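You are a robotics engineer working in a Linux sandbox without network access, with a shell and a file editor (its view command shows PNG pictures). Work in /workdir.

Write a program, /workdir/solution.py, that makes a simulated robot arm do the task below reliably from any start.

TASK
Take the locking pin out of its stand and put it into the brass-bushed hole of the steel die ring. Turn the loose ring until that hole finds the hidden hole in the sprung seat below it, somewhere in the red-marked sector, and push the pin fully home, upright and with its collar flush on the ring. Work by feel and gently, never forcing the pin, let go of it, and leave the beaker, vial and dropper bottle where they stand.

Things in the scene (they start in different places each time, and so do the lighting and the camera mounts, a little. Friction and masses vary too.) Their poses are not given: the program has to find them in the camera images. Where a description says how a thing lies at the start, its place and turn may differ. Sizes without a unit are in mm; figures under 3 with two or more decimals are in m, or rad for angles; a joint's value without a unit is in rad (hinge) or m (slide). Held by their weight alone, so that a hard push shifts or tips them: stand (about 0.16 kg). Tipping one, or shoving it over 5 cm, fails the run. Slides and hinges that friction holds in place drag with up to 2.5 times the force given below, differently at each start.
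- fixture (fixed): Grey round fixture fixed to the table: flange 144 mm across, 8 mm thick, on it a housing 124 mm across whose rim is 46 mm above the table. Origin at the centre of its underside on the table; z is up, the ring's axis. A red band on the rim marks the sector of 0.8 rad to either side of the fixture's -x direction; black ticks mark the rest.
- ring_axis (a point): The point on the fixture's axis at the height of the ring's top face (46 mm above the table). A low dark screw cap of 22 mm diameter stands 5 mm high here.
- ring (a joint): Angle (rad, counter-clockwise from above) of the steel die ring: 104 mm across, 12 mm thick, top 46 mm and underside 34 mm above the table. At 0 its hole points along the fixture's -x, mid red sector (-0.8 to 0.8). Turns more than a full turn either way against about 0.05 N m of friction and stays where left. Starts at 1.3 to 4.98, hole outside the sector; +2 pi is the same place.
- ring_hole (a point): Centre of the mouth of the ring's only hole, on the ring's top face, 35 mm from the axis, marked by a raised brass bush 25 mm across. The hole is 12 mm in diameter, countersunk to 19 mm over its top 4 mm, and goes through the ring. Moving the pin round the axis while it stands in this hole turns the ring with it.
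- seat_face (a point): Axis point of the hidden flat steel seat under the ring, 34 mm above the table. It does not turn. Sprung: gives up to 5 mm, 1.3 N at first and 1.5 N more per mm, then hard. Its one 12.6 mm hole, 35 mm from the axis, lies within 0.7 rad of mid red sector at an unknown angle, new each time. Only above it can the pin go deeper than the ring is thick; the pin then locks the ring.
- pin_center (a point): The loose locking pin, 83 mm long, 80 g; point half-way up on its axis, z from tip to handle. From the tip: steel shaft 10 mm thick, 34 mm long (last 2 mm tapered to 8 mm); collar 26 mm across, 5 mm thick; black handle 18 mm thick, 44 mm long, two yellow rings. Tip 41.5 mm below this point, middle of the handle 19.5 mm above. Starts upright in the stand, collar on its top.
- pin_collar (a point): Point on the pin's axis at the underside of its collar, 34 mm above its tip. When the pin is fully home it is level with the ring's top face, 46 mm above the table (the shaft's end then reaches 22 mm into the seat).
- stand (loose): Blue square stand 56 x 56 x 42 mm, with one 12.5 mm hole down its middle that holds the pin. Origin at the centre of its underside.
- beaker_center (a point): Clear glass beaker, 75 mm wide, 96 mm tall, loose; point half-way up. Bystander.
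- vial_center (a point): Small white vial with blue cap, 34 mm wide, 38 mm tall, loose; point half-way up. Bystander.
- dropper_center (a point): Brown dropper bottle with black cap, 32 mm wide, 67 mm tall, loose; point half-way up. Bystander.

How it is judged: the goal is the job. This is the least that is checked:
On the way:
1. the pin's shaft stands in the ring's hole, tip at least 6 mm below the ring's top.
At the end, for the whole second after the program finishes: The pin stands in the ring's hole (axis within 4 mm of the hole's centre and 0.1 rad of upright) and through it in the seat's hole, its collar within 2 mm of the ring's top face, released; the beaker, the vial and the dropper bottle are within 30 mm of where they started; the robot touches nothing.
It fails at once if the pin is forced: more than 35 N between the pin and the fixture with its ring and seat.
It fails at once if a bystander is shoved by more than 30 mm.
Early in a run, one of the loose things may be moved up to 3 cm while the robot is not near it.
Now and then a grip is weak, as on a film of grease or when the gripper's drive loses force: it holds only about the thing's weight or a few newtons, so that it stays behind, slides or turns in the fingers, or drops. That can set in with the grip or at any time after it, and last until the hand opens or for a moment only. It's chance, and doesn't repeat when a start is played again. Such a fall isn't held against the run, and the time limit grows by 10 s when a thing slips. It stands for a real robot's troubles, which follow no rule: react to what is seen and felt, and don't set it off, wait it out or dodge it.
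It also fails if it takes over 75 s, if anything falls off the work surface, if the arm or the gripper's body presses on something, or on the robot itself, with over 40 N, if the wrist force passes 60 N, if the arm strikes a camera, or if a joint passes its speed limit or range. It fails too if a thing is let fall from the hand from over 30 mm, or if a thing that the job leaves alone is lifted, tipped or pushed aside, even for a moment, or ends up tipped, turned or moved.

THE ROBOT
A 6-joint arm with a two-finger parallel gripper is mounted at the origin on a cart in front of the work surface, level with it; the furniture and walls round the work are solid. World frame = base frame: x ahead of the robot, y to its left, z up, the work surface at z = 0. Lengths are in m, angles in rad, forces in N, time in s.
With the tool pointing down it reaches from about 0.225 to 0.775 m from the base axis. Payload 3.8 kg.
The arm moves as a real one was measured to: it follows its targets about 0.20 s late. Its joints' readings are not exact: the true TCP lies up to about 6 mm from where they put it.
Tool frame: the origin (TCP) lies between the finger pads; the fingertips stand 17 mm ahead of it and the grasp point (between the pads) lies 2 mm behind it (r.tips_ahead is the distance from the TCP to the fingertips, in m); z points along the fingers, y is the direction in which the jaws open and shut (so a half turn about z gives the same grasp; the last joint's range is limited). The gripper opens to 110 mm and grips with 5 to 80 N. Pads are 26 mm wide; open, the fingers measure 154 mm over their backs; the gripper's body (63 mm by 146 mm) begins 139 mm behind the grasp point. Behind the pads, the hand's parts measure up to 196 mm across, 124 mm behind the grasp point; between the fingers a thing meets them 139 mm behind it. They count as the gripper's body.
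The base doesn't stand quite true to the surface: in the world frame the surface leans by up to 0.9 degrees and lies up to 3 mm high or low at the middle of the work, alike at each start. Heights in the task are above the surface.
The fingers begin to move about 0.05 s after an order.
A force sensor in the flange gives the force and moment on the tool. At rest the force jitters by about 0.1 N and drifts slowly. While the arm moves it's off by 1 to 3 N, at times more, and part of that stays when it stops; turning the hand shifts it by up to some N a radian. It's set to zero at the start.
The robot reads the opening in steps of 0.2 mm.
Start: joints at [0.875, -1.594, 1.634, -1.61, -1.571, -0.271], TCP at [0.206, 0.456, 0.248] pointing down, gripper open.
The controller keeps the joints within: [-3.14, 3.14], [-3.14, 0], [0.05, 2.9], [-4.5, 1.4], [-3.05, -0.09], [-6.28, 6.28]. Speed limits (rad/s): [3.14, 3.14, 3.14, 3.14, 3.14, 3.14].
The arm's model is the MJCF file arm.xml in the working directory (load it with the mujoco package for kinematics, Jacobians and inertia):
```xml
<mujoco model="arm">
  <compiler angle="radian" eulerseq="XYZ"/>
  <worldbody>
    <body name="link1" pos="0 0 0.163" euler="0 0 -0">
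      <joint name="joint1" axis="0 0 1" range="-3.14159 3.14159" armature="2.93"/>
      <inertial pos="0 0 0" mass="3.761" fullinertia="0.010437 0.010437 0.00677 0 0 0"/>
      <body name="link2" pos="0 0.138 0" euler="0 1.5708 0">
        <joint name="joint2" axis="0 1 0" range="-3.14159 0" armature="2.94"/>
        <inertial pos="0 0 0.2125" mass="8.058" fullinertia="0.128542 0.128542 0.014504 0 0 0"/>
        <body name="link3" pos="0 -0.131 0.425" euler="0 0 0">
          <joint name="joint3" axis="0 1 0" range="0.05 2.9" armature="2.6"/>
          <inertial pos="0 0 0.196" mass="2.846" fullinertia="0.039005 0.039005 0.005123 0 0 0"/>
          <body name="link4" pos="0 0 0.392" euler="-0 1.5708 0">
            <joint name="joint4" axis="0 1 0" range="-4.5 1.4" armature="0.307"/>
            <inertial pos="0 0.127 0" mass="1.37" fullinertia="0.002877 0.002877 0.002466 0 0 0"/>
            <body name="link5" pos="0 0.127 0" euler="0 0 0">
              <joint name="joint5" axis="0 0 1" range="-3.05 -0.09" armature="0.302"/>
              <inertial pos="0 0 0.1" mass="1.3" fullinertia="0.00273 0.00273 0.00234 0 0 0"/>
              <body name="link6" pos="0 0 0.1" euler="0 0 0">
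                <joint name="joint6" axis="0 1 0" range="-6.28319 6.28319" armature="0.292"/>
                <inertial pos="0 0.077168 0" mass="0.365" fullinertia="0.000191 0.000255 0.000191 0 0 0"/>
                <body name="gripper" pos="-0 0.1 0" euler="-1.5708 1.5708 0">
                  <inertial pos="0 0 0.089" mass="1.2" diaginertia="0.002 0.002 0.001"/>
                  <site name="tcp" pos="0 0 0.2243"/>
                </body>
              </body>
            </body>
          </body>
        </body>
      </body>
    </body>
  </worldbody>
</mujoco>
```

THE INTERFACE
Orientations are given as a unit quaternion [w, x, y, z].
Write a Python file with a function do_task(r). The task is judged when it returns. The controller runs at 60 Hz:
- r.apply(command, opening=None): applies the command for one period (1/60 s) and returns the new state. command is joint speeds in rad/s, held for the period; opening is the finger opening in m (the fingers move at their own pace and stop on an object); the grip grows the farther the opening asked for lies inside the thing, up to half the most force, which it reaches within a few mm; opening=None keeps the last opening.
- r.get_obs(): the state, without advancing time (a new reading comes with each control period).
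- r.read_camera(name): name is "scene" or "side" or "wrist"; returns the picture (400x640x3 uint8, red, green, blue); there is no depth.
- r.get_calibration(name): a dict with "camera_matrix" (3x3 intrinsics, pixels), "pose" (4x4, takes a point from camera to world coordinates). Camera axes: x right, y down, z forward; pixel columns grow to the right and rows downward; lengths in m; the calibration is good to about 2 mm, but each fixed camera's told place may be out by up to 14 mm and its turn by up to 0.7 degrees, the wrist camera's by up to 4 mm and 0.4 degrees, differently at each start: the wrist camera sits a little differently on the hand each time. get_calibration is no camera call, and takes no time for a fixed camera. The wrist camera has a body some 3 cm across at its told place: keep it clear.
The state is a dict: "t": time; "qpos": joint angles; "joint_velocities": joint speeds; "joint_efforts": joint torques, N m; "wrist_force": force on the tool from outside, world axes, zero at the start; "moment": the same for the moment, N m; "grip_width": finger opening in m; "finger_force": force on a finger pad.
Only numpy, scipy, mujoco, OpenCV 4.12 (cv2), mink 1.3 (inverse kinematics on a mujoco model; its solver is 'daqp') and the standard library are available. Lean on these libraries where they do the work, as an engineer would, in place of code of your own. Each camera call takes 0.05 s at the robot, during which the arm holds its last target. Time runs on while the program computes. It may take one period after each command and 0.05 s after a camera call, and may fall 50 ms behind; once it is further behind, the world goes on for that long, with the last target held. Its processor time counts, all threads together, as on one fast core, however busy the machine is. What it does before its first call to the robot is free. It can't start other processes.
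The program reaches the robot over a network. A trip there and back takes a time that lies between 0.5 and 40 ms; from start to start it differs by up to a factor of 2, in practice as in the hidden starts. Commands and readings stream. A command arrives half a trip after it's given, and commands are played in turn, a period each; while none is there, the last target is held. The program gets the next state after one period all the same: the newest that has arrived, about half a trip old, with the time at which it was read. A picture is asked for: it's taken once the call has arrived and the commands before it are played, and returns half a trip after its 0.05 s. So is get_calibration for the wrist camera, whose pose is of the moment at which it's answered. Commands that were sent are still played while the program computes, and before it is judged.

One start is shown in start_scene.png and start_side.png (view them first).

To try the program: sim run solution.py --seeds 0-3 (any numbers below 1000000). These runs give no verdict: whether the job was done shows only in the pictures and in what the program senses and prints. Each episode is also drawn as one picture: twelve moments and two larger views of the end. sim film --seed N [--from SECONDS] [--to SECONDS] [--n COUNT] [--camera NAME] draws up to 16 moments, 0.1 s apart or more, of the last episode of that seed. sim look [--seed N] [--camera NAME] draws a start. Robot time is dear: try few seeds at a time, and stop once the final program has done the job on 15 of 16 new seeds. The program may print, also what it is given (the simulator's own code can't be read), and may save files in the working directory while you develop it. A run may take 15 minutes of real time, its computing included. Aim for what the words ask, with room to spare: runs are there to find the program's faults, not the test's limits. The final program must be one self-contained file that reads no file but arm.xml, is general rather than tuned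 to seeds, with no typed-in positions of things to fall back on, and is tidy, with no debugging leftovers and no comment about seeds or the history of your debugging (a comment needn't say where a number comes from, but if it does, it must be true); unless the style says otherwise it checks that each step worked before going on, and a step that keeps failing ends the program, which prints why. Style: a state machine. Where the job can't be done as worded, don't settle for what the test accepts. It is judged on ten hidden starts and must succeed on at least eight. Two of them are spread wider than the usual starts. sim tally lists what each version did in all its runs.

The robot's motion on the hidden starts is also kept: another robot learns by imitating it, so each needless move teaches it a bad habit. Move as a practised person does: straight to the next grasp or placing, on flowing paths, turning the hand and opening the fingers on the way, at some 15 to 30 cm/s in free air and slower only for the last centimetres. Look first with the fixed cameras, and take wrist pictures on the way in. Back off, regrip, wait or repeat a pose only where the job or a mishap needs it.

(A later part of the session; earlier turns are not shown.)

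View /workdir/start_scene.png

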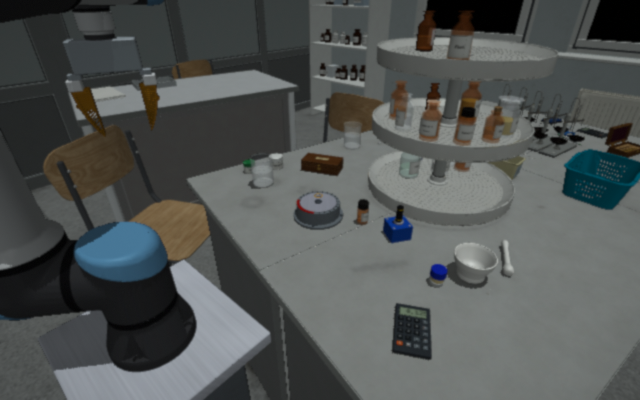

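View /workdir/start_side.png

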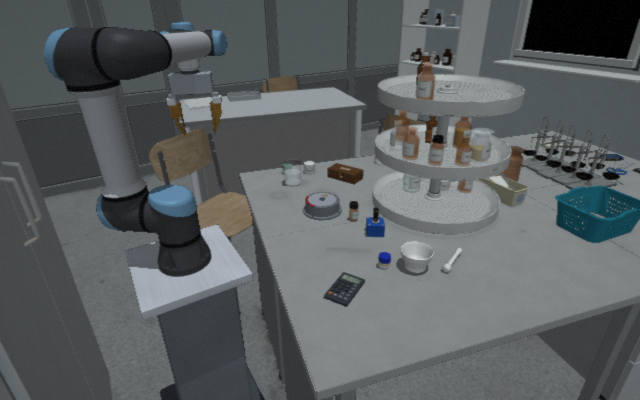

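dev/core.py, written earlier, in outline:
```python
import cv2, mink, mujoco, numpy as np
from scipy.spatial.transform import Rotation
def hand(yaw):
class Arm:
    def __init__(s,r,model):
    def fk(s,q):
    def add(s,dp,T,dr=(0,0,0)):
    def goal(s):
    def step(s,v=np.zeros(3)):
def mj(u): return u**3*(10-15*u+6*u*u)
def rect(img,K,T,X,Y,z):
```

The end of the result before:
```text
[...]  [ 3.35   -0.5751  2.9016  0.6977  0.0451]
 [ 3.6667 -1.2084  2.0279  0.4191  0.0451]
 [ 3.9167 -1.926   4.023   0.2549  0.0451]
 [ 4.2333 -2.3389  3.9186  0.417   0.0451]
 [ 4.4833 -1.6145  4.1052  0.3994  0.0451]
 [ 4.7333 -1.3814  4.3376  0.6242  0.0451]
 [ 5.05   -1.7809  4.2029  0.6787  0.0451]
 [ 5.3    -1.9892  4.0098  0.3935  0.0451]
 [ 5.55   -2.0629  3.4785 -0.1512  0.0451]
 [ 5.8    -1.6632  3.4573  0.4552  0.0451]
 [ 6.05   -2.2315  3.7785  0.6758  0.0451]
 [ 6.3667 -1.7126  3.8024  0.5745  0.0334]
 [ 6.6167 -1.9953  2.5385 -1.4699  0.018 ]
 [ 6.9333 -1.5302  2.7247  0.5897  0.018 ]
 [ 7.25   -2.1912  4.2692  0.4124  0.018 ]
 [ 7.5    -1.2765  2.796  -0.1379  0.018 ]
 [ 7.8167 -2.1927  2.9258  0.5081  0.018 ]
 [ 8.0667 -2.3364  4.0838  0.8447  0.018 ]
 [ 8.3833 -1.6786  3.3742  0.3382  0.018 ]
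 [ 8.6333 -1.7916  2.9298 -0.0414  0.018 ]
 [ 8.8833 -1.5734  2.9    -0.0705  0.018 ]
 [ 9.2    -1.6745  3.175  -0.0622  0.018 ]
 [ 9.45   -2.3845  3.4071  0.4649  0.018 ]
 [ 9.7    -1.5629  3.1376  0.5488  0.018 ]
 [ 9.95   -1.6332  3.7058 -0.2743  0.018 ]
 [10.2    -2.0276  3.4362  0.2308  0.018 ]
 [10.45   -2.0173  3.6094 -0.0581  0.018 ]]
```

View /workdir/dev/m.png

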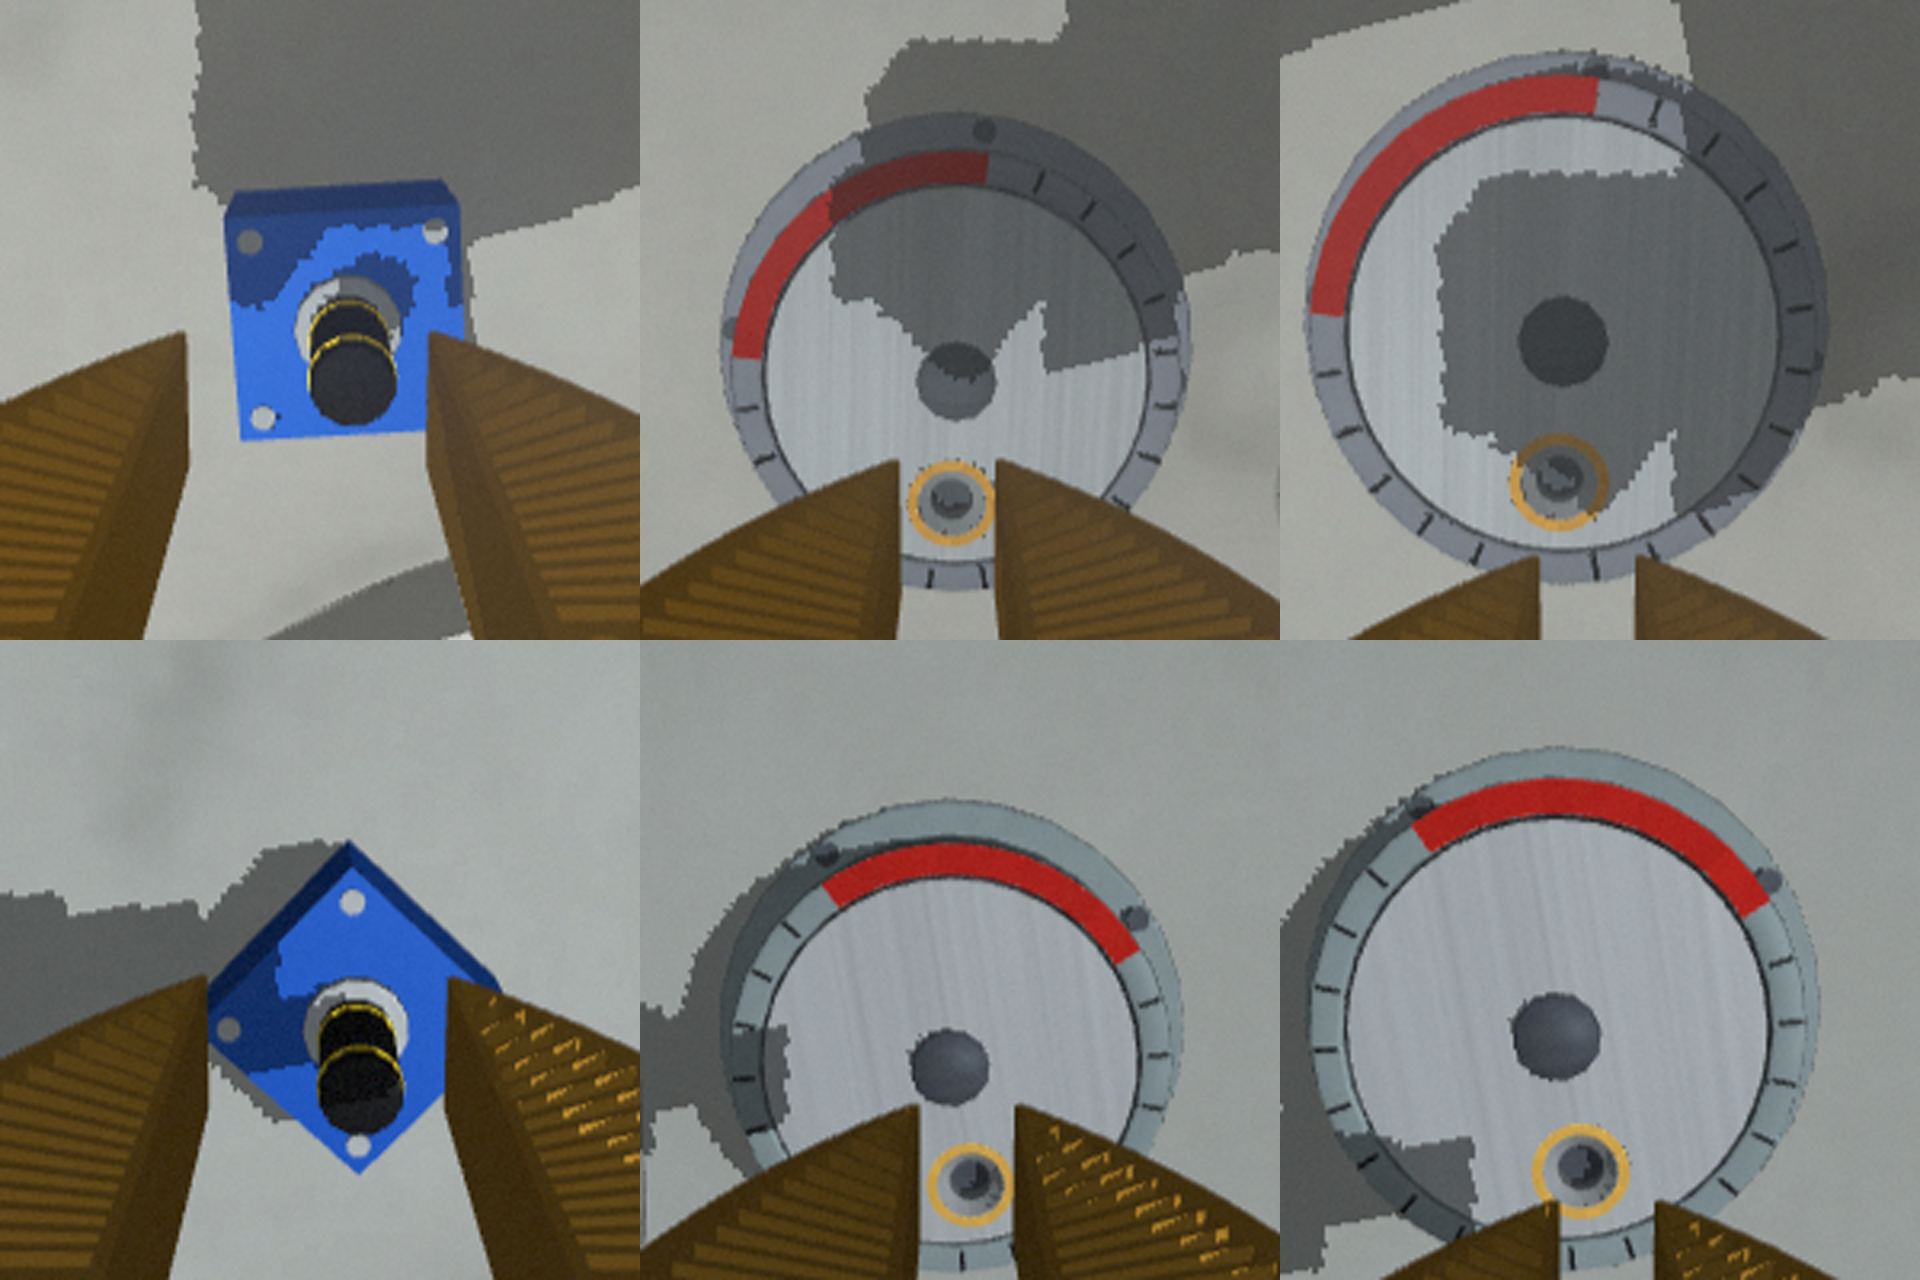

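```bash
cd /workdir/dev; cat > vis.py <<'E'
import cv2, numpy as np
from scipy.optimize import least_squares
def unit(a): return np.stack([np.cos(a),np.sin(a),0*a],-1)
class View:
    def __init__(s,image,K,T):
        s.rgb=image.astype('f4');s.K=K;s.T=T
    def project(s,P):
        c=(P-s.T[:3,3])@s.T[:3,:3]@s.K.T
        return c[...,:2]/c[...,2:]
    def sample(s,im,uv):
        uv=uv.astype('f4');return cv2.remap(im,uv[...,0],uv[...,1],cv2.INTER_LINEAR,borderMode=cv2.BORDER_REPLICATE)
def gap(v,c,R=.0525):
    L=np.log(v.rgb.max(2)+10)
    g=np.arange(-.1,.1001,.001);X,Y=np.meshgrid(g,g)
    top=v.sample(L,v.project(c+np.stack([X,Y,0*X],-1)))
    bh=np.minimum(cv2.morphologyEx(top,cv2.MORPH_BLACKHAT,np.ones((5,5))),.25)
    rr=np.hypot(X,Y)[40:-40,40:-40]
    sc=cv2.matchTemplate(bh,np.exp(-((rr-R)/.0012)**2).astype('f4'),cv2.TM_CCOEFF_NORMED)
    _,s,_,(i,j)=cv2.minMaxLoc(sc);c=c+np.array([i-40,j-40,0])*.001
    u=unit(np.linspace(0,2*np.pi,120,endpoint=False))
    for reach in(.004,.002):
        off=np.arange(-reach,reach,.0001)
        P=c+u[:,None]*(R+off)[None,:,None]
        f=lambda d:v.sample(L,v.project(P+u[:,None]*d))
        val=np.minimum(f(.0015),f(-.0015))-f(0)
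        k=val.argmax(1);ok=val.max(1)>.1
        uv=v.project(P[np.arange(120),k])[ok]
        d=np.c_[uv,np.ones(len(uv))]@np.linalg.inv(v.K).T@v.T[:3,:3].T;o=v.T[:3,3]
        def res(c): return 1e3*(np.linalg.norm((o+d*(c[2]-o[2])/d[:,2:]-c),axis=1)-R)
        r=least_squares(res,c,loss='cauchy',f_scale=.3,x_scale=.001);c=r.x
    return c,s,(abs(r.fun)<.5).sum(),np.median(abs(r.fun))
E
cat > t4.py <<'E'
from core import *
from vis import *
import pickle,glob
np.set_printoptions(precision=4,suppress=True,linewidth=170)
m=mujoco.MjModel.from_xml_path('../arm.xml');d=mujoco.MjData(m)
def fk(q):
    d.qpos[:]=q;mujoco.mj_kinematics(m,d);T=np.eye(4);T[:3,:3]=d.site_xmat[0].reshape(3,3);T[:3,3]=d.site_xpos[0];return T
for n,f in enumerate(sorted(glob.glob('p1_*'))):
    pics,log,mount=pickle.load(open(f,'rb'))
    c0=np.array([[.403,.146,.046],[.517,.035,.046]][n])
    for i in [6,7,14,15,16,17]:
        _,im,cal,o0,o1,o2,k=pics[i];K=cal['camera_matrix']
        print(i,o1['t']-o0['t'],o2['t']-o0['t'],'calpose-o2',(cal['pose']-fk(o2['qpos'])@mount)[:3,3])
        for o in(o0,o1):print('    ',*gap(View(im,K,fk(o['qpos'])@mount),c0))
    t=np.array([l[0]['t'] for l in log]);P=np.array([fk(l[0]['qpos'])[:3,3] for l in log]);C=np.array([l[2] for l in log])
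    if n==0:print(np.c_[t,C,P,(P-C)*1e3][246:324:3]);print(np.c_[t,C,P,(P-C)*1e3][385:415])
E
python t4.py
```

```text
6 0.05840000000000023 0.06669999999999998 calpose-o2 [-0. -0. -0.]
     [0.3918 0.1485 0.046 ] 0.5988701581954956 118 0.159554784751801
     [0.4011 0.1286 0.0437] 0.6099868416786194 116 0.12205218716919083
7 0.06669999999999998 0.06669999999999998 calpose-o2 [ 0. -0. -0.]
     [0.3943 0.1484 0.0448] 0.2504865229129791 43 0.15832187988597257
     [0.3949 0.126  0.0423] 0.26079484820365906 43 0.10475787864976105
14 0.05830000000000002 0.06660000000000021 calpose-o2 [ 0. -0. -0.]
     [0.3974 0.1431 0.0462] 0.40010392665863037 91 0.13701097081336017
     [0.389  0.1602 0.0462] 0.41520124673843384 89 0.14428851051604547
15 0.05829999999999913 0.0666999999999991 calpose-o2 [ 0.0006 -0.0012 -0.    ]
     [0.3976 0.1441 0.0453] 0.6084787845611572 116 0.11619806496279
     [0.3929 0.1536 0.0454] 0.5943601131439209 116 0.1074783697199641
16 0.05829999999999913 0.0666999999999991 calpose-o2 [-0.  0.  0.]
     [0.3976 0.1455 0.0455] 0.4632441997528076 88 0.13375442000301135
     [0.3976 0.1455 0.0455] 0.4631118178367615 88 0.13071267969735206
17 0.05829999999999913 0.06659999999999933 calpose-o2 [ 0. -0.  0.]
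     [0.3979 0.1452 0.0454] 0.5921982526779175 118 0.12883537775857518
     [0.3979 0.1452 0.0454] 0.5933422446250916 118 0.12219312362238277
[[ 4.9167  0.565  -0.184   0.17    0.565  -0.184   0.17   -0.0064 -0.0015  0.0147]
 [ 4.9667  0.565  -0.184   0.1696  0.565  -0.184   0.17    0.0033 -0.0028  0.3738]
 [ 5.0167  0.565  -0.184   0.1682  0.565  -0.184   0.17    0.0024 -0.0022  1.7542]
 [ 5.0667  0.565  -0.184   0.1654  0.565  -0.184   0.1698  0.021  -0.018   4.4112]
 [ 5.1167  0.565  -0.184   0.1612  0.5651 -0.184   0.1693  0.0583 -0.0359  8.0679]
 [ 5.1667  0.565  -0.184   0.1557  0.5651 -0.1841  0.168   0.1087 -0.0536 12.2696]
 [ 5.2167  0.565  -0.184   0.1494  0.5651 -0.1841  0.1657  0.1007 -0.0579 16.2446]
 [ 5.2667  0.565  -0.184   0.1428  0.5652 -0.1841  0.1624  0.1616 -0.0819 19.6207]
 [ 5.3167  0.565  -0.184   0.1363  0.5652 -0.1841  0.158   0.1898 -0.1106 21.7624]
 [ 5.3667  0.565  -0.184   0.1305  0.5652 -0.1841  0.1529  0.1955 -0.1231 22.3924]
 [ 5.4167  0.565  -0.184   0.1258  0.5652 -0.1841  0.1472  0.1832 -0.0985 21.3956]
 [ 5.4667  0.565  -0.184   0.1225  0.5651 -0.1841  0.1415  0.1445 -0.0842 18.9187]
 [ 5.5167  0.565  -0.184   0.1207  0.5651 -0.1841  0.136   0.0982 -0.068  15.3311]
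 [ 5.5667  0.565  -0.184   0.1201  0.565  -0.184   0.1313  0.0274 -0.0381 11.2261]
 [ 5.6167  0.565  -0.184   0.12    0.565  -0.184   0.1275 -0.0134  0.0038  7.4867]
 [ 5.6667  0.565  -0.184   0.12    0.5649 -0.184   0.1247 -0.0686  0.0279  4.7275]
 [ 5.7167  0.565  -0.184   0.12    0.565  -0.184   0.123  -0.0296 -0.0082  2.9695]
 [ 5.7667  0.565  -0.184   0.12    0.565  -0.184   0.1218 -0.0392  0.031   1.789 ]
 [ 5.8167  0.565  -0.184   0.12    0.565  -0.184   0.1211 -0.0421  0.0246  1.0841]
 [ 5.8667  0.565  -0.184   0.12    0.565  -0.184   0.1207 -0.0315  0.0182  0.6523]
 [ 5.9167  0.565  -0.184   0.12    0.565  -0.184   0.1204 -0.0238  0.0054  0.3887]
 [ 5.9667  0.565  -0.184   0.12    0.565  -0.184   0.1202 -0.0214  0.004   0.2226]
 [ 6.0167  0.565  -0.184   0.12    0.565  -0.184   0.1202 -0.0011 -0.0047  0.154 ]
 [ 6.0667  0.565  -0.184   0.12    0.565  -0.184   0.1201 -0.0066 -0.0013  0.0784]
 [ 6.1167  0.565  -0.184   0.12    0.565  -0.184   0.1201 -0.0059 -0.0099  0.0529]
 [ 6.1667  0.565  -0.184   0.12    0.565  -0.184   0.12    0.0012  0.0021  0.042 ]]
[[  7.45     0.4789  -0.0087   0.17     0.5051  -0.0605   0.1701  26.1149 -51.8318   0.095 ]
 [  7.4667   0.4764  -0.0036   0.17     0.5031  -0.0564   0.1701  26.6825 -52.8803   0.1166]
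 [  7.4833   0.4739   0.0016   0.17     0.5011  -0.0522   0.1701  27.1671 -53.7776   0.1426]
 [  7.5      0.4714   0.0067   0.17     0.499   -0.0478   0.1702  27.5839 -54.5088   0.1522]
 [  7.5167   0.4689   0.0117   0.17     0.4968  -0.0434   0.1702  27.9317 -55.0999   0.1862]
 [  7.5333   0.4664   0.0168   0.17     0.4947  -0.0388   0.1702  28.2159 -55.5607   0.1967]
 [  7.55     0.464    0.0218   0.17     0.4924  -0.0341   0.1702  28.4305 -55.8736   0.2233]
 [  7.5667   0.4616   0.0267   0.17     0.4901  -0.0294   0.1702  28.5736 -56.0896   0.2293]
 [  7.5833   0.4592   0.0316   0.17     0.4878  -0.0246   0.1703  28.6836 -56.1839   0.2553]
 [  7.6      0.4568   0.0365   0.17     0.4855  -0.0197   0.1703  28.7233 -56.1758   0.2702]
 [  7.6167   0.4544   0.0412   0.17     0.4832  -0.0148   0.1703  28.7318 -56.0774   0.2787]
 [  7.6333   0.4521   0.046    0.17     0.4808  -0.0099   0.1703  28.6995 -55.9102   0.2993]
 [  7.65     0.4498   0.0506   0.17     0.4784  -0.005    0.1703  28.6195 -55.6375   0.3179]
 [  7.6667   0.4476   0.0552   0.17     0.4761  -0.0001   0.1703  28.4944 -55.3086   0.3113]
 [  7.75     0.4454   0.0597   0.17     0.4644   0.0238   0.1703  19.0046 -35.8334   0.3206]
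 [  7.7667   0.4432   0.0641   0.17     0.4623   0.028    0.1703  19.0931 -36.1069   0.3356]
 [  7.7833   0.4411   0.0684   0.17     0.4604   0.0317   0.1703  19.3126 -36.6984   0.3291]
 [  7.8      0.439    0.0726   0.17     0.4587   0.0351   0.1703  19.6492 -37.5347   0.3389]
 [  7.8167   0.437    0.0767   0.17     0.457    0.0383   0.1703  20.0307 -38.4493   0.3349]
 [  7.8333   0.435    0.0808   0.17     0.4554   0.0414   0.1703  20.3886 -39.3238   0.3151]
 [  7.85     0.4331   0.0847   0.17     0.4538   0.0446   0.1703  20.6898 -40.0698   0.2902]
 [  7.8667   0.4312   0.0885   0.17     0.4522   0.0478   0.1703  20.9191 -40.652    0.2664]
 [  7.8833   0.4294   0.0922   0.17     0.4505   0.0512   0.1702  21.0755 -41.0262   0.2424]
 [  7.9      0.4277   0.0958   0.17     0.4488   0.0545   0.1702  21.1324 -41.2175   0.1968]
 [  7.9167   0.426    0.0992   0.17     0.4471   0.058    0.1702  21.1299 -41.2269   0.1969]
 [  7.9333   0.4243   0.1026   0.17     0.4454   0.0615   0.1702  21.039  -41.0451   0.1819]
 [  7.95     0.4227   0.1058   0.17     0.4436   0.0651   0.1701  20.8615 -40.7094   0.1485]
 [  7.9667   0.4212   0.1089   0.17     0.4418   0.0687   0.1701  20.6154 -40.2174   0.1304]
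 [  7.9833   0.4198   0.1118   0.17     0.4401   0.0723   0.1701  20.3073 -39.5841   0.1221]
 [  8.       0.4184   0.1147   0.17     0.4383   0.0758   0.1701  19.9619 -38.8579   0.1391]]
6 0.05830000000000002 0.06669999999999998 calpose-o2 [-0. -0. -0.]
     [0.522  0.0292 0.0421] 0.1652887761592865 34 0.17057941019351514
     [0.5396 0.0129 0.0296] 0.16178172826766968 35 0.11780601118662609
7 0.05830000000000002 0.06659999999999977 calpose-o2 [-0.0008  0.0025  0.0002]
     [0.5237 0.0313 0.0412] 0.38947218656539917 82 0.23284976075609032
     [0.5275 0.0181 0.0393] 0.3625931739807129 80 0.21569446752851829
14 0.06669999999999998 0.06669999999999998 calpose-o2 [-0. -0. -0.]
     [0.5242 0.0298 0.0428] 0.525198757648468 115 0.19069915278770513
     [0.5237 0.0438 0.0428] 0.5357003211975098 116 0.18565201934048203
15 0.05830000000000091 0.06659999999999933 calpose-o2 [ 0. -0. -0.]
     [0.5247 0.03   0.0417] 0.45506173372268677 98 0.11204006203200528
     [0.5244 0.0368 0.0417] 0.4570881426334381 98 0.12531331088277975
16 0.06659999999999933 0.06659999999999933 calpose-o2 [-0. -0. -0.]
     [0.5249 0.0303 0.0409] 0.3378341495990753 91 0.1288868245139449
     [0.5249 0.0303 0.0409] 0.3381861448287964 91 0.14083700653293174
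17 0.058400000000000674 0.06670000000000087 calpose-o2 [-0. -0. -0.]
     [0.5252 0.03   0.0415] 0.4731307625770569 108 0.11340459174896331
     [0.5252 0.03   0.0415] 0.4716927111148834 108 0.11635708272626083
```

```bash
cd /workdir; cat > solution.py <<'E'
"""Put the locking pin into the die ring, turn the ring until the pin finds the seat's hole, push it home."""
from collections import deque

import cv2
import mink
import mujoco
import numpy as np
from scipy.optimize import least_squares
from scipy.spatial.transform import Rotation

cv2.setNumThreads(1)

DT = 1 / 60
UP = np.array([0.0, 0.0, 1.0])

# Sizes of the things (m, rad). Heights on the pin are measured from its tip.
RING_TOP, RING_THICKNESS, HOLE_RADIUS = 0.046, 0.012, 0.035
GAP_RADIUS, BAND_RADIUS, BUSH_RADIUS, SECTOR = 0.0525, 0.058, 0.0112, 0.8
SEAT_STIFFNESS = 1500.0
STAND_HALF, STAND_HEIGHT = 0.028, 0.042
SHAFT, HANDLE_FOOT, PIN_LENGTH, HANDLE_RADIUS = 0.034, 0.039, 0.083, 0.009
PAD_HALF = 0.013

# How the job is done.
HAND_YAW = -0.2
GRIP_HEIGHT = 0.064
TRAVEL_HEIGHT = 0.18
CRUISE = 0.28
OPEN, SHUT = 0.045, 0.008
PRESS = 5.0


class Failure(Exception):
    """The job cannot go on."""


def heading(angle):
    """Horizontal unit vector(s) at the given angle(s)."""
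    angle = np.asarray(angle, float)
    return np.stack([np.cos(angle), np.sin(angle), np.zeros_like(angle)], -1)


def bearing(vector):
    return np.arctan2(vector[1], vector[0])


def wrap(angle):
    return (angle + np.pi) % (2 * np.pi) - np.pi


def flat(vector):
    return vector * [1, 1, 0]


def hand_down(yaw):
    """Orientation of the tool pointing down, with its x axis at the given yaw."""
    return np.column_stack([heading(yaw), heading(yaw - np.pi / 2), -UP])


def transform(pose, points):
    return points @ pose[:3, :3].T + pose[:3, 3]


# ---------------------------------------------------------------- vision

class View:
    """A picture with its calibration, and a mask of the pixels that the hand does not hide."""

    def __init__(self, image, matrix, pose):
        self.red, self.green, self.blue = cv2.split(image.astype(np.float32) + 8)
        self.matrix, self.pose = np.asarray(matrix), np.asarray(pose)
        self.clear = np.ones(image.shape[:2], np.float32)

    def project(self, points):
        p = (points - self.pose[:3, 3]) @ self.pose[:3, :3] @ self.matrix.T
        return p[..., :2] / np.maximum(p[..., 2:], 1e-3)

    def on_plane(self, pixels, height):
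        rays = np.c_[pixels, np.ones(len(pixels))] @ np.linalg.inv(self.matrix).T @ self.pose[:3, :3].T
        eye = self.pose[:3, 3]
        return eye + rays * (height - eye[2]) / rays[:, 2:]

    def hide(self, points):
        cv2.fillConvexPoly(self.clear, cv2.convexHull(self.project(points).astype(np.int32)), 0)

    def at(self, channel, points):
        """Values of a channel where a 2-D array of world points appears."""
        return sample(channel, self.project(points))

    def redness(self):
        return np.clip(1 - 1.4 * np.maximum(self.green, self.blue) / self.red, 0, 1) * (self.green < 1.25 * self.blue)

    def blueness(self):
        return np.clip(1 - self.red / self.blue, 0, 1)

    def yellowness(self):
        return np.clip((np.minimum(self.red, self.green) - self.blue) / self.green, 0, 1)


def sample(channel, pixels):
    return cv2.remap(channel, pixels.astype(np.float32), None, cv2.INTER_LINEAR)


def grid(centre, half, step):
    """Square horizontal grid of world points."""
    ticks = np.arange(-round(half / step), round(half / step) + 1) * step
    x, y = np.meshgrid(ticks, ticks)
    return np.asarray(centre) + np.stack([x, y, np.zeros_like(x)], -1)


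def work_grid(height, step):
    """Grid over the work surface ahead of the robot, and which of its points the arm reaches."""
    points = grid([0.5, 0, height], 0.55, step)
    points = points[:, abs(points[0, :, 0] - 0.5) < 0.28]
    distance = np.linalg.norm(points[..., :2], axis=-1)
    return points, (distance > 0.225) & (distance < 0.775)


def peak(score, points):
    index = np.unravel_index(score.argmax(), score.shape)
    return points[index], score[index]


def spot_stand(view, points, allowed, step):
    """Rough centre of the largest blue thing among the grid's points, or None."""
    blue = (view.blue > 1.7 * view.red) & (view.blue > 1.35 * view.green)
    blue = view.at(blue.astype(np.float32), points) * allowed
    centre, score = peak(cv2.GaussianBlur(blue, (0, 0), STAND_HALF / step), points)
    return centre if score > 0.25 else None


def spot_fixture(view):
    """Rough axis point and hole of the ring from a fixed camera, or None."""
    step = 0.003
    points, allowed = work_grid(RING_TOP, step)
    red = view.at(view.redness(), points)
    offsets = grid(np.zeros(3), 0.075, step)
    radius = np.linalg.norm(offsets, axis=-1)
    disc = radius < 0.075
    grey = np.log(view.at(view.green, points) + 1)
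    cap = cv2.GaussianBlur(grey, (0, 0), 0.016 / step) - cv2.GaussianBlur(grey, (0, 0), 0.006 / step)
    near, _ = peak(cv2.GaussianBlur(red * allowed, (0, 0), 0.02 / step), points)
    window = np.ix_(abs(points[:, 0, 1] - near[1]) < 0.14, abs(points[0, :, 0] - near[0]) < 0.14)
    band = np.zeros_like(red[window])
    for middle in heading(np.arange(24) * np.pi / 12):
        arc = (abs(radius - BAND_RADIUS) < 0.005) & (offsets @ middle > radius * np.cos(SECTOR))
        band = np.maximum(band, cv2.filter2D(red[window], -1, arc / arc.sum() - disc / disc.sum()))
    axis, _ = peak(band * (0.1 + np.clip(cap[window], 0, 0.3)), points[window])
    if band.max() < 0.06:
        return None
    face = grid(axis, 0.06, step)
    brass = cv2.GaussianBlur(view.at((view.red - view.blue) / view.red * (view.green > view.blue), face)
                             - 4 * view.at(view.redness(), face), (0, 0), 0.007 / step)
    hole, _ = peak(brass - (abs(np.linalg.norm(face - axis, axis=-1) - HOLE_RADIUS) > 0.008), face)
    return axis, hole


def fit_ring(view, guess):
    """Axis point of the ring's top face, from the dark gap between ring and housing, or None."""
    light = np.log(np.maximum(view.red, view.green))
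    points = grid(guess, 0.11, 0.001)
    lines = cv2.morphologyEx(view.at(light, points), cv2.MORPH_BLACKHAT, np.ones((5, 5)))
    lines = np.minimum(lines, 0.25) * view.at(view.clear, points)
    radius = np.linalg.norm(grid(np.zeros(3), 0.06, 0.001), axis=-1)
    circle = np.exp(-((radius - GAP_RADIUS) / 0.0015) ** 2).astype(np.float32)
    axis, _ = peak(cv2.matchTemplate(lines, circle - circle.mean(), cv2.TM_CCORR), points[60:-60, 60:-60])
    spokes = heading(np.arange(120) * np.pi / 60)[:, None]
    for reach in (0.004, 0.002):
        points = axis + spokes * (GAP_RADIUS + np.arange(-reach, reach, 0.0001))[:, None]
        sides = np.minimum(view.at(light, points + 0.0015 * spokes), view.at(light, points - 0.0015 * spokes))
        depth = sides - view.at(light, points)
        seen = (depth.max(1) > 0.1) & (view.at(view.clear, points).min(1) > 0.99)
        if seen.sum() < 45:
            return None
        pixels = view.project(points[np.arange(len(points)), depth.argmax(1)][seen])
        fit = least_squares(lambda c: np.linalg.norm(view.on_plane(pixels, c[2]) - c, axis=1) - GAP_RADIUS,
                            axis, loss="cauchy", f_scale=0.0003, x_scale=0.001, xtol=1e-5, gtol=None)
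        axis = fit.x
    return axis if (abs(fit.fun) < 0.0006).sum() >= 45 and abs(axis[2] - RING_TOP) < 0.02 else None


def fit_sector(view, axis):
    """Bearing of the middle of the red band, or None unless the whole band is in view."""
    angles = np.arange(360) * np.pi / 180
    points = axis + heading(angles)[:, None] * (BAND_RADIUS + np.array([-0.002, 0, 0.002]))[:, None]
    red = (view.at(view.redness() * view.clear, points) > 0.15).mean(1) > 0.5
    if abs(red.mean() * np.pi - SECTOR) > 0.07:
        return None
    return bearing(heading(angles[red]).sum(0))


def fit_hole(view, axis):
    """Centre of the brass bush, or None unless at least half of it is seen."""
    brass = np.minimum(view.yellowness(), 0.3) * view.clear
    rim = BUSH_RADIUS * heading(np.arange(36) * np.pi / 18)

    def best(centres):
        points = centres[:, None]
        score = view.at(brass, points + rim).mean(1) - view.at(brass, points + 0.6 * rim).mean(1)
        return peak(score, centres)

    hole, _ = best(axis + HOLE_RADIUS * heading(np.arange(360) * np.pi / 180))
    hole, score = best(grid(hole, 0.0016, 0.0002).reshape(-1, 3))
    return hole if score > 0.13 else None


def fit_outline(view, channel, model, guess, reaches, contrast):
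    """Fit a convex body, darker in the channel than what is behind it, to the edges in the picture.

    model(parameters) gives the body's corner points; reaches are the search distances in pixels of
    the successive rounds. Returns the parameters and the share of the outline that matched.
    """
    parameters = np.array(guess, float)
    for reach in reaches:
        corners = view.project(model(parameters))
        first = cv2.convexHull(corners.astype(np.float32), returnPoints=False).ravel()
        second = np.roll(first, -1)
        sides = corners[second] - corners[first]
        lengths = np.linalg.norm(sides, axis=1)
        ends = np.cumsum(lengths)
        along = (np.arange(100) + 0.5) * ends[-1] / 100
        side = np.searchsorted(ends, along)
        back = ((ends[side] - along) / lengths[side])[:, None]
        normals = (sides / lengths[:, None])[side] @ np.array([[0, -1], [1, 0]])

        def outline(p):
            pixels = view.project(model(p))
            return back * pixels[first[side]] + (1 - back) * pixels[second[side]]

        offsets = np.arange(-reach, reach + 0.1, 0.2)
        pixels = outline(parameters)[:, None] + normals[:, None] * offsets[:, None]
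        step = sample(channel, pixels + normals[:, None]) - sample(channel, pixels - normals[:, None])
        seen = (step.max(1) > contrast) & (sample(view.clear, pixels).min(1) > 0.99)
        if seen.sum() < 15:
            return parameters, 0.0
        weights = np.clip(step - 0.7 * step.max(1, keepdims=True), 0, None) + 1e-9
        weights *= abs(offsets - offsets[step.argmax(1), None]) < 1.5
        edges = (pixels * weights[..., None]).sum(1) / weights.sum(1, keepdims=True)
        fit = least_squares(lambda p: ((outline(p) - edges) * normals).sum(1)[seen], parameters,
                            loss="cauchy", f_scale=reach / 4, x_scale="jac", ftol=1e-3, max_nfev=12)
        parameters = fit.x
    return parameters, (abs(fit.fun) < 1).sum() / 100


def stand_corners(p):
    """Corners of the stand with the centre of its underside at p[:3], turned by p[3]."""
    square = p[:3] + STAND_HALF * np.sqrt(2) * heading(p[3] + np.pi / 4 + np.arange(4) * np.pi / 2)
    return np.vstack([square, square + STAND_HEIGHT * UP])


def cylinder(origin, axis, start, end, radius):
    """Points on both end circles of a cylinder."""
    across = np.array([axis[2], 0, -axis[0]]) if abs(axis[1]) < 0.8 else np.array([axis[1], -axis[0], 0])
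    across = across / np.linalg.norm(across)
    circle = radius * heading(np.arange(24) * np.pi / 12)[:, :2] @ [across, np.cross(axis, across)]
    return np.vstack([origin + start * axis + circle, origin + end * axis + circle])


def handle_points(tip, axis):
    return cylinder(tip, axis, HANDLE_FOOT, PIN_LENGTH, HANDLE_RADIUS)


def fit_stand(view, guess):
    """Centre of the stand's underside, or None."""
    step = 0.002
    centre = spot_stand(view, grid([*guess[:2], 0.03], 0.08, step), True, step)
    if centre is None:
        return None
    channel = -view.blueness()
    turns = np.arange(12) * np.pi / 24
    tips = np.array([stand_corners(np.r_[centre[:2], 0, turn])[4:] for turn in turns])
    fill = sum(view.at(channel, centre + k * (tips - centre)).sum(1) for k in (0.7, 0.8, 0.9))
    fit, share = fit_outline(view, channel, stand_corners, [*centre[:2], 0, turns[fill.argmin()]], (9, 4, 2), 0.15)
    return fit[:3] if share > 0.45 and abs(fit[2]) < 0.02 else None


def fit_upright_pin(view, guess):
    """Tip of the upright pin, at the height of the guess, or None."""
    fit, share = fit_outline(view, np.log(view.blue), lambda p: handle_points(np.r_[p, guess[2]], UP),
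                             guess[:2], (6, 2), 0.3)
    return np.r_[fit, guess[2]] if share > 0.45 else None


def fit_mount(image, matrix, mount, width, tips_ahead):
    """The wrist camera's mount, shifted so that the fingertips' corners appear where the picture has them."""
    view = View(image, matrix, mount)
    corners = np.array([[-PAD_HALF, side * width / 2, tips_ahead] for side in (-1, 1)])
    finger = (view.red - view.blue) / view.red
    seen = []
    for corner, inward in zip(view.project(corners), (-1, 1)):
        pixels = corner + grid(np.zeros(3), 16, 0.25)[..., :2]
        inside = pixels[sample(finger, pixels) > 0.35]
        if len(inside) < 200:
            return mount
        seen.append(inside[np.argmax(inside @ [inward, -1.5])])
    shift = least_squares(lambda s: (view.project(corners - s) - seen).ravel(), np.zeros(3), x_scale=0.001).x
    if np.linalg.norm(shift) > 0.009:
        return mount
    shifted = mount.copy()
    shifted[:3, 3] += shift
    return shifted


# ---------------------------------------------------------------- motion

class Stroke:
    """A smooth displacement and turn of the hand. Strokes that overlap add up to a flowing path."""

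    def __init__(self, shift, turn, duration):
        self.shift, self.turn = shift, turn
        time = np.arange(0.5 * DT, duration, DT)
        ramp = min(0.7, duration / 2)
        speed = np.sin(np.pi / 2 * np.minimum(np.minimum(time, duration - time) / ramp, 1)) ** 2
        self.shares = deque(speed / speed.sum())


class Arm:
    """Cartesian control of the tool, its force readings and its camera."""

    def __init__(self, r):
        model = mujoco.MjModel.from_xml_path("arm.xml")
        self.r = r
        self.commanded, self.measured = mink.Configuration(model), mink.Configuration(model)
        self.task = mink.FrameTask("tcp", "site", position_cost=1.0, orientation_cost=0.3)
        self.limits = [mink.ConfigurationLimit(model),
                       mink.VelocityLimit(model, {model.joint(i).name: 2.4 for i in range(model.njnt)})]
        self.strokes, self.opening = [], None
        self.forces, self.bias = deque(maxlen=15), np.zeros(3)
        self.update(r.get_obs())
        self.commanded.update(np.array(self.obs["qpos"]))
        self.target, self.rotation = self.position.copy(), self.pose[:3, :3].copy()
        calibration = r.get_calibration("wrist")
        self.matrix = calibration["camera_matrix"]
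        self.mount = np.linalg.inv(self.pose) @ calibration["pose"]

    def tool_pose(self, joints):
        self.measured.update(np.array(joints))
        return self.measured.get_transform_frame_to_world("tcp", "site").as_matrix()

    def update(self, obs):
        self.obs, self.time, self.width = obs, obs["t"], obs["grip_width"]
        self.pose = self.tool_pose(obs["qpos"])
        self.position = self.pose[:3, 3]
        self.forces.append(np.array(obs["wrist_force"]))
        self.force = np.mean(list(self.forces)[-3:], axis=0) - self.bias

    def tare(self):
        self.bias = np.mean(self.forces, axis=0)

    def goal(self):
        """Position and orientation at which the strokes under way will end."""
        position, rotation = self.target, self.rotation
        for stroke in self.strokes:
            left = sum(stroke.shares)
            position = position + left * stroke.shift
            rotation = Rotation.from_rotvec(left * stroke.turn).as_matrix() @ rotation
        return position, rotation

    def shift(self, shift, duration=None, turn=np.zeros(3)):
        if duration is None:
            distance = np.linalg.norm(shift)
            duration = max(distance / CRUISE + min(0.7, 0.25 + 3 * distance), 0.3 + np.linalg.norm(turn) / 1.2)
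        self.strokes.append(Stroke(np.array(shift), turn, duration))

    def head_for(self, position, duration=None, rotation=None):
        """Add a stroke, so that the path ends at the given pose."""
        end, end_rotation = self.goal()
        turn = np.zeros(3) if rotation is None else Rotation.from_matrix(rotation @ end_rotation.T).as_rotvec()
        self.shift(position - end, duration, turn)

    def halt(self):
        """Stop where the hand is now, which is behind its target."""
        self.strokes = []
        self.shift(self.position - self.target, 0.05 + 5 * np.linalg.norm(self.position - self.target))

    def step(self, velocity=np.zeros(3)):
        """Play one period of the strokes, plus the given velocity."""
        self.target = self.target + velocity * DT
        for stroke in self.strokes:
            share = stroke.shares.popleft()
            self.target = self.target + share * stroke.shift
            self.rotation = Rotation.from_rotvec(share * stroke.turn).as_matrix() @ self.rotation
        self.strokes = [stroke for stroke in self.strokes if stroke.shares]
        self.task.set_target(mink.SE3.from_rotation_and_translation(mink.SO3.from_matrix(self.rotation), self.target))
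        speeds = mink.solve_ik(self.commanded, [self.task], DT, "daqp", damping=1e-6, limits=self.limits)
        self.commanded.integrate_inplace(speeds, DT)
        self.update(self.r.apply(speeds, self.opening))

    def remaining(self):
        return self.goal()[0] - self.position

    def arrived(self, tolerance):
        return not self.strokes and np.linalg.norm(self.target - self.position) < tolerance

    def fixed_view(self, name):
        calibration = self.r.get_calibration(name)
        view = View(self.r.read_camera(name), calibration["camera_matrix"], calibration["pose"])
        self.update(self.r.get_obs())
        return view

    def calibrate(self):
        self.mount = fit_mount(self.r.read_camera("wrist"), self.matrix, self.mount, self.width, self.r.tips_ahead)

    def wrist_view(self):
        """A wrist picture, posed for the moment at which the call's exposure began."""
        before = self.obs
        image = self.r.read_camera("wrist")
        self.update(self.r.get_obs())
        share = np.clip(1 - 0.054 / max(self.time - before["t"], DT), 0, 1)
        tool = self.tool_pose((1 - share) * np.array(before["qpos"]) + share * np.array(self.obs["qpos"]))
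        view = View(image, self.matrix, tool @ self.mount)
        view.tool = tool
        view.clear[368:] = 0
        inner = min(before["grip_width"], self.width) / 2 - 0.001
        outer = max(before["grip_width"], self.width) / 2
        for side in (-1, 1):
            finger = [[x, side * y, z] for x in (-0.0145, 0.0145) for y, z in
                      ((inner, 0.018), (outer + 0.004, 0.018), (outer + 0.026, -0.03),
                       (outer + 0.05, -0.125), (inner, -0.125))]
            view.hide(transform(tool, np.array(finger)))
        return view


def dead_band(value, width):
    size = np.linalg.norm(value)
    return value * max(0.0, 1 - width / max(size, 1e-9))


# ---------------------------------------------------------------- the job

class Job:
    """State machine: each state does its step, checks it and returns the next state."""

    def __init__(self, r):
        self.arm = Arm(r)
        self.sector = None

    def run(self):
        state = self.survey
        while state is not None:
            print(f"{self.arm.time:5.1f} s  {state.__name__}")
            state = state()

    def move_until(self, done, timeout=8.0):
        deadline = self.arm.time + timeout
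        while not done():
            if self.arm.time > deadline:
                raise Failure("the arm did not get where it was sent")
            self.arm.step()

    def pause(self, duration):
        for _ in range(round(duration / DT)):
            self.arm.step()

    def tip(self):
        return transform(self.arm.pose, self.tip_in_hand)

    def tcp_for(self, tip):
        return tip - self.arm.goal()[1] @ self.tip_in_hand

    def depth(self):
        return self.axis[2] - self.tip()[2]

    def survey(self):
        arm = self.arm
        view = arm.fixed_view("scene")
        self.axis, self.hole = spot_fixture(view)
        self.stand = spot_stand(view, *work_grid(STAND_HEIGHT / 2, 0.004), 0.004)
        m = arm.mount
        arm.calibrate()
        print(self.axis, self.hole, self.stand, "mount", (arm.mount - m)[:3, 3])
        return self.reach

    def reach(self):
        arm = self.arm
        arm.head_for(flat(self.stand) + TRAVEL_HEIGHT * UP, rotation=hand_down(HAND_YAW))
        self.move_until(lambda: np.linalg.norm(arm.remaining()) < 0.045)
        view = arm.wrist_view()
        stand = fit_stand(view, self.stand)
        pin = fit_upright_pin(view, stand + (STAND_HEIGHT - SHAFT) * UP)
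        print(stand, pin)
        self.stand = stand
        arm.opening = OPEN
        arm.head_for(flat(pin) + TRAVEL_HEIGHT * UP, 0.6)
        arm.head_for(pin + GRIP_HEIGHT * UP, 1.2)
        self.move_until(lambda: arm.position[2] < pin[2] + PIN_LENGTH + 0.045)
        pin = fit_upright_pin(arm.wrist_view(), pin)
        print(pin)
        arm.head_for(pin + GRIP_HEIGHT * UP, 0.35)
        self.move_until(lambda: arm.arrived(0.002))
        self.pin = pin
        return self.grasp

    def grasp(self):
        arm = self.arm
        arm.opening = SHUT
        self.move_until(lambda: arm.obs["finger_force"] > 15, 2)
        self.pause(0.1)
        self.tip_in_hand = transform(np.linalg.inv(arm.pose), self.pin) * [1, 0, 1]
        print(self.tip_in_hand, arm.width)
        arm.wrist_view()
        return self.carry

    def carry(self):
        arm = self.arm
        start = arm.position[2]
        arm.shift((TRAVEL_HEIGHT - start) * UP, 0.9)
        self.move_until(lambda: arm.target[2] > start + SHAFT + 0.005)
        arm.head_for(flat(self.tcp_for(self.hole)) + TRAVEL_HEIGHT * UP)
        for distance in (0.08, 0.02):
            self.move_until(lambda: np.linalg.norm(arm.remaining()) < distance)
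            view = arm.wrist_view()
            view.hide(transform(view.tool, cylinder(self.tip_in_hand, -UP, SHAFT - 0.01, PIN_LENGTH, 0.0145)))
            axis = fit_ring(view, self.axis)
            if axis is None:
                print("no ring")
                continue
            hole, sector = fit_hole(view, axis), fit_sector(view, axis)
            print(axis, hole, sector)
            if sector is not None:
                self.sector = sector
            self.hole = hole if hole is not None else self.hole + axis - self.axis
            self.axis = axis
            arm.head_for(flat(self.tcp_for(self.hole)) + TRAVEL_HEIGHT * UP, 0.5)
        return self.insert

    def insert(self):
        arm = self.arm
        arm.head_for(self.tcp_for(self.hole + 0.014 * UP), 0.8)
        self.pause(0.5)
        while True:
            depth = self.depth()
            if depth < -0.003:
                arm.tare()
            elif arm.force[2] > 3.0:
                break
            if depth > 0.025:
                raise Failure("no seat")
            arm.step(-0.014 * UP + 0.001 * dead_band(flat(arm.force), 1.5))
        print("contact", depth, arm.force)
        arm.halt()
        arm.shift(-(PRESS - arm.force[2]) / SEAT_STIFFNESS * UP, 0.1)
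        self.pause(0.3)
        print("pressed", self.depth(), arm.force)
        return self.search

    def search(self):
        arm = self.arm
        offset = flat(arm.target - self.tcp_for(self.axis))
        angle, radius = wrap(bearing(offset) - self.sector), np.linalg.norm(offset)
        way, speed = -np.sign(angle), 0.0
        while True:
            ahead = -way * angle - SECTOR
            wanted = np.clip(0.011 + 2.0 * ahead * HOLE_RADIUS, 0.011, 0.045)
            speed = min(wanted, speed + 0.08 * DT)
            outward = heading(bearing(flat(self.tip() - self.axis)))
            drag = -way * arm.force @ np.cross(UP, outward)
            if ahead < 0 and (arm.force[2] < 2.0 or drag > 9) or np.linalg.norm(arm.force) > 16:
                break
            if way * angle > 1.0:
                raise Failure("no hole")
            before = radius * heading(self.sector + angle)
            angle += way * speed * DT / radius
            radius += 0.001 * dead_band(arm.force @ outward, 1.5) * DT
            arm.step((radius * heading(self.sector + angle) - before) / DT + 0.0004 * (arm.force[2] - PRESS) * UP)
        print("found", angle, arm.force, drag, self.depth())
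        return self.push_home

    def push_home(self):
        arm = self.arm
        while arm.force[2] < 6:
            left = SHAFT - (self.depth() + arm.position[2] - arm.target[2])
            if left < -0.01:
                raise Failure("no collar")
            arm.step(-np.clip(3 * (left - 0.001), 0.005, 0.025) * UP + 0.001 * dead_band(flat(arm.force), 1.5))
        print("home", self.depth(), arm.force)
        arm.halt()
        self.pause(0.2)
        return self.release

    def release(self):
        arm = self.arm
        arm.opening = OPEN
        self.move_until(lambda: arm.width > 0.03)
        arm.shift(0.08 * UP)
        self.move_until(lambda: arm.arrived(0.003))
        arm.wrist_view()


def do_task(r):
    try:
        Job(r).run()
    except Failure as failure:
        print(f"stopped: {failure}")
E
cat > dev/rec.py <<'E'

import pickle as _pk, time as _tm, traceback as _tb
class _Rec:
    def __init__(s,r): s.r=r; s.log=[]; s.pics=[]; s.tips_ahead=r.tips_ahead; s.job=None; s.hook=None
    def get_obs(s): return s.r.get_obs()
    def get_calibration(s,n): return s.r.get_calibration(n)
    def read_camera(s,n):
        o=s.r.get_obs(); im=s.r.read_camera(n); s.pics.append((n,im,o,s.r.get_obs(),None if n=='wrist' else s.r.get_calibration(n))); return im
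    def apply(s,c,opening=None):
        if s.hook: opening=s.hook(s,opening)
        o=s.r.apply(c,opening); s.log.append((o,s.job.arm.target.copy(),opening)); return o
_HOOK=None
def do_task(r):
    np.set_printoptions(precision=4,suppress=True)
    x=_Rec(r); x.hook=_HOOK; x.job=Job(x)
    try: x.job.run()
    except Failure as f: print('stopped:',f)
    except Exception: print(_tb.format_exc())
    st={k:v for k,v in vars(x.job).items() if isinstance(v,(np.ndarray,float,int))}
    name='dev/logs/%d.pkl'%(_tm.time_ns()//10**6%10**8); print(name)
    _pk.dump(dict(log=x.log,pics=x.pics,mount=x.job.arm.mount,K=x.job.arm.matrix,st=st),open(name,'wb'))
E
mkdir -p dev/logs; cat > dev/t5.py <<'E'
import sys;sys.path.insert(0,'..')
from solution import *
import pickle,glob,time
np.set_printoptions(precision=4,suppress=True,linewidth=170)
m=mujoco.MjModel.from_xml_path('../arm.xml');d=mujoco.MjData(m)
def fk(q):
    d.qpos[:]=q;mujoco.mj_kinematics(m,d);T=np.eye(4);T[:3,:3]=d.site_xmat[0].reshape(3,3);T[:3,3]=d.site_xpos[0];return T
def mk(im,K,mount,o):
    class R:
        def read_camera(s,n):return im
        def get_obs(s):return o[1]
    a=Arm.__new__(Arm);a.r=R();a.measured=mink.Configuration(m);a.forces=deque();a.bias=0;a.update(o[0]);a.matrix=K;a.mount=mount
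    return a.wrist_view()
if __name__=='__main__':
  out=[]
  for n,f in enumerate(sorted(glob.glob('p1_*'))):
    pics,log,mount=pickle.load(open(f,'rb'))
    for i in(0,1):
        t=time.time();v=View(pics[i][1],pics[i][2]['camera_matrix'],pics[i][2]['pose']);r=spot_fixture(v);s=spot_stand(v,*work_grid(.021,.004),.004);print(r,s,time.time()-t)
        if i==0:c0,s0=r[0],s
    K=pics[2][2]['camera_matrix'];m2=fit_mount(pics[2][1],K,mount,.1104,.017);print((m2-mount)[:3,3])
    for i in (8,9,10,11):
        t=time.time();v=mk(pics[i][1],K,m2,pics[i][3:5]);s=fit_stand(v,s0)
        print(i,s,None if s is None else fit_upright_pin(v,s+.008*UP),time.time()-t)
    out.append((pics[11][1]*(.6+.4*v.clear[...,None]))[...,::-1])
    for i in (6,14,15,16,17):
        t=time.time();v=mk(pics[i][1],K,m2,pics[i][3:5]);a=fit_ring(v,c0)
        print(i,a,None if a is None else (fit_hole(v,a),fit_sector(v,a)),time.time()-t)
  cv2.imwrite('m.png',np.hstack(out))
  for i in range(3,15):
    v=View(cv2.imread(f'../pics/look_{i}.png')[...,::-1],pics[0][2]['camera_matrix'],pics[0][2]['pose']);r=spot_fixture(v);print(i,r,bearing(r[1]-r[0]))
E
cd dev; python t5.py
```

View /workdir/dev/m.png

```text
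(array([0.404, 0.147, 0.046]), array([0.44 , 0.135, 0.046])) [ 0.564 -0.184  0.021] 0.14211606979370117
(array([0.398, 0.126, 0.046]), array([0.434, 0.114, 0.046])) [ 0.56  -0.208  0.021] 0.09698128700256348
[-0.0025 -0.0033  0.0033]
8 [ 0.5684 -0.1747 -0.0079] [ 0.5688 -0.1748  0.0001] 0.04167771339416504
9 [ 0.5686 -0.1754 -0.0075] [ 0.569  -0.1758  0.0005] 0.03443717956542969
10 [ 0.5686 -0.1754 -0.0074] [ 0.569  -0.1758  0.0006] 0.03416728973388672
11 [ 0.5689 -0.1754 -0.0079] [ 0.5693 -0.1758  0.0001] 0.033707380294799805
6 [0.3942 0.1509 0.0425] (array([0.4283, 0.1428, 0.0425]), np.float64(-2.679080401811296)) 0.041623592376708984
14 [0.395  0.1482 0.0428] (array([0.4291, 0.1401, 0.0428]), None) 0.03740882873535156
15 [0.3956 0.1485 0.0421] (array([0.4299, 0.1407, 0.0421]), np.float64(-2.6878070480712677)) 0.03429222106933594
16 [0.3958 0.1493 0.0422] (array([0.4296, 0.1404, 0.0422]), np.float64(-2.679080401811296)) 0.03633713722229004
17 [0.3962 0.1489 0.0421] (array([0.4305, 0.1408, 0.0421]), np.float64(-2.679080401811296)) 0.04014396667480469
(array([0.515, 0.033, 0.046]), array([0.551, 0.036, 0.046])) [ 0.528 -0.2    0.021] 0.08125114440917969
(array([0.539, 0.051, 0.046]), array([0.575, 0.054, 0.046])) [ 0.552 -0.192  0.021] 0.06924200057983398
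[-0.0033 -0.0002  0.0019]
8 [ 0.5443 -0.1972 -0.0095] [ 0.5444 -0.1977 -0.0015] 0.04125022888183594
9 [ 0.544  -0.1971 -0.0083] [ 0.5443 -0.1978 -0.0003] 0.03697633743286133
10 [ 0.5439 -0.197  -0.0078] [ 0.5441 -0.1978  0.0002] 0.03604388236999512
11 [ 0.5442 -0.1972 -0.008 ] [ 0.5443 -0.1979  0.    ] 0.038372039794921875
6 None None 0.023413419723510742
14 [0.5209 0.0333 0.0408] (array([0.5557, 0.0319, 0.0408]), np.float64(2.7314402793711254)) 0.04414248466491699
15 [0.5215 0.0313 0.0397] (None, np.float64(2.7401669256310974)) 0.04089546203613281
16 [0.5217 0.0311 0.039 ] (array([0.5564, 0.0292, 0.039 ]), np.float64(2.7401669256310974)) 0.03838634490966797
17 [0.5219 0.0308 0.0395] (array([0.5565, 0.03  , 0.0395]), np.float64(2.748893571891069)) 0.038715362548828125
3 (array([0.515, 0.033, 0.046]), array([0.551, 0.036, 0.046])) 0.08314123188844123
4 (array([0.515, 0.054, 0.046]), array([0.515, 0.018, 0.046])) -1.5707963267948966
5 (array([0.476, 0.192, 0.046]), array([0.512, 0.189, 0.046])) -0.08314123188844123
6 (array([0.545, 0.027, 0.046]), array([ 0.533, -0.003,  0.046])) -1.951302703907262
7 (array([0.461, 0.027, 0.046]), array([0.458, 0.066, 0.046])) 1.6475682180646747
8 (array([0.392, 0.144, 0.046]), array([0.407, 0.12 , 0.046])) -1.0121970114513337
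9 (array([0.419, 0.108, 0.046]), array([0.413, 0.141, 0.046])) 1.750649826587375
10 (array([0.419, 0.141, 0.046]), array([0.437, 0.171, 0.046])) 1.030376826524312
11 (array([0.605, 0.099, 0.046]), array([0.635, 0.087, 0.046])) -0.3805063771123645
12 (array([0.557, 0.024, 0.046]), array([ 0.548, -0.009,  0.046])) -1.8370483759458223
13 (array([0.398, 0.195, 0.046]), array([0.422, 0.171, 0.046])) -0.7853981633974477
14 (array([0.545, 0.024, 0.046]), array([ 0.533, -0.012,  0.046])) -1.8925468811915391
[ WARN:0@2.914] global loadsave.cpp:1063 imwrite_ Unsupported depth image for selected encoder is fallbacked to CV_8U.
```

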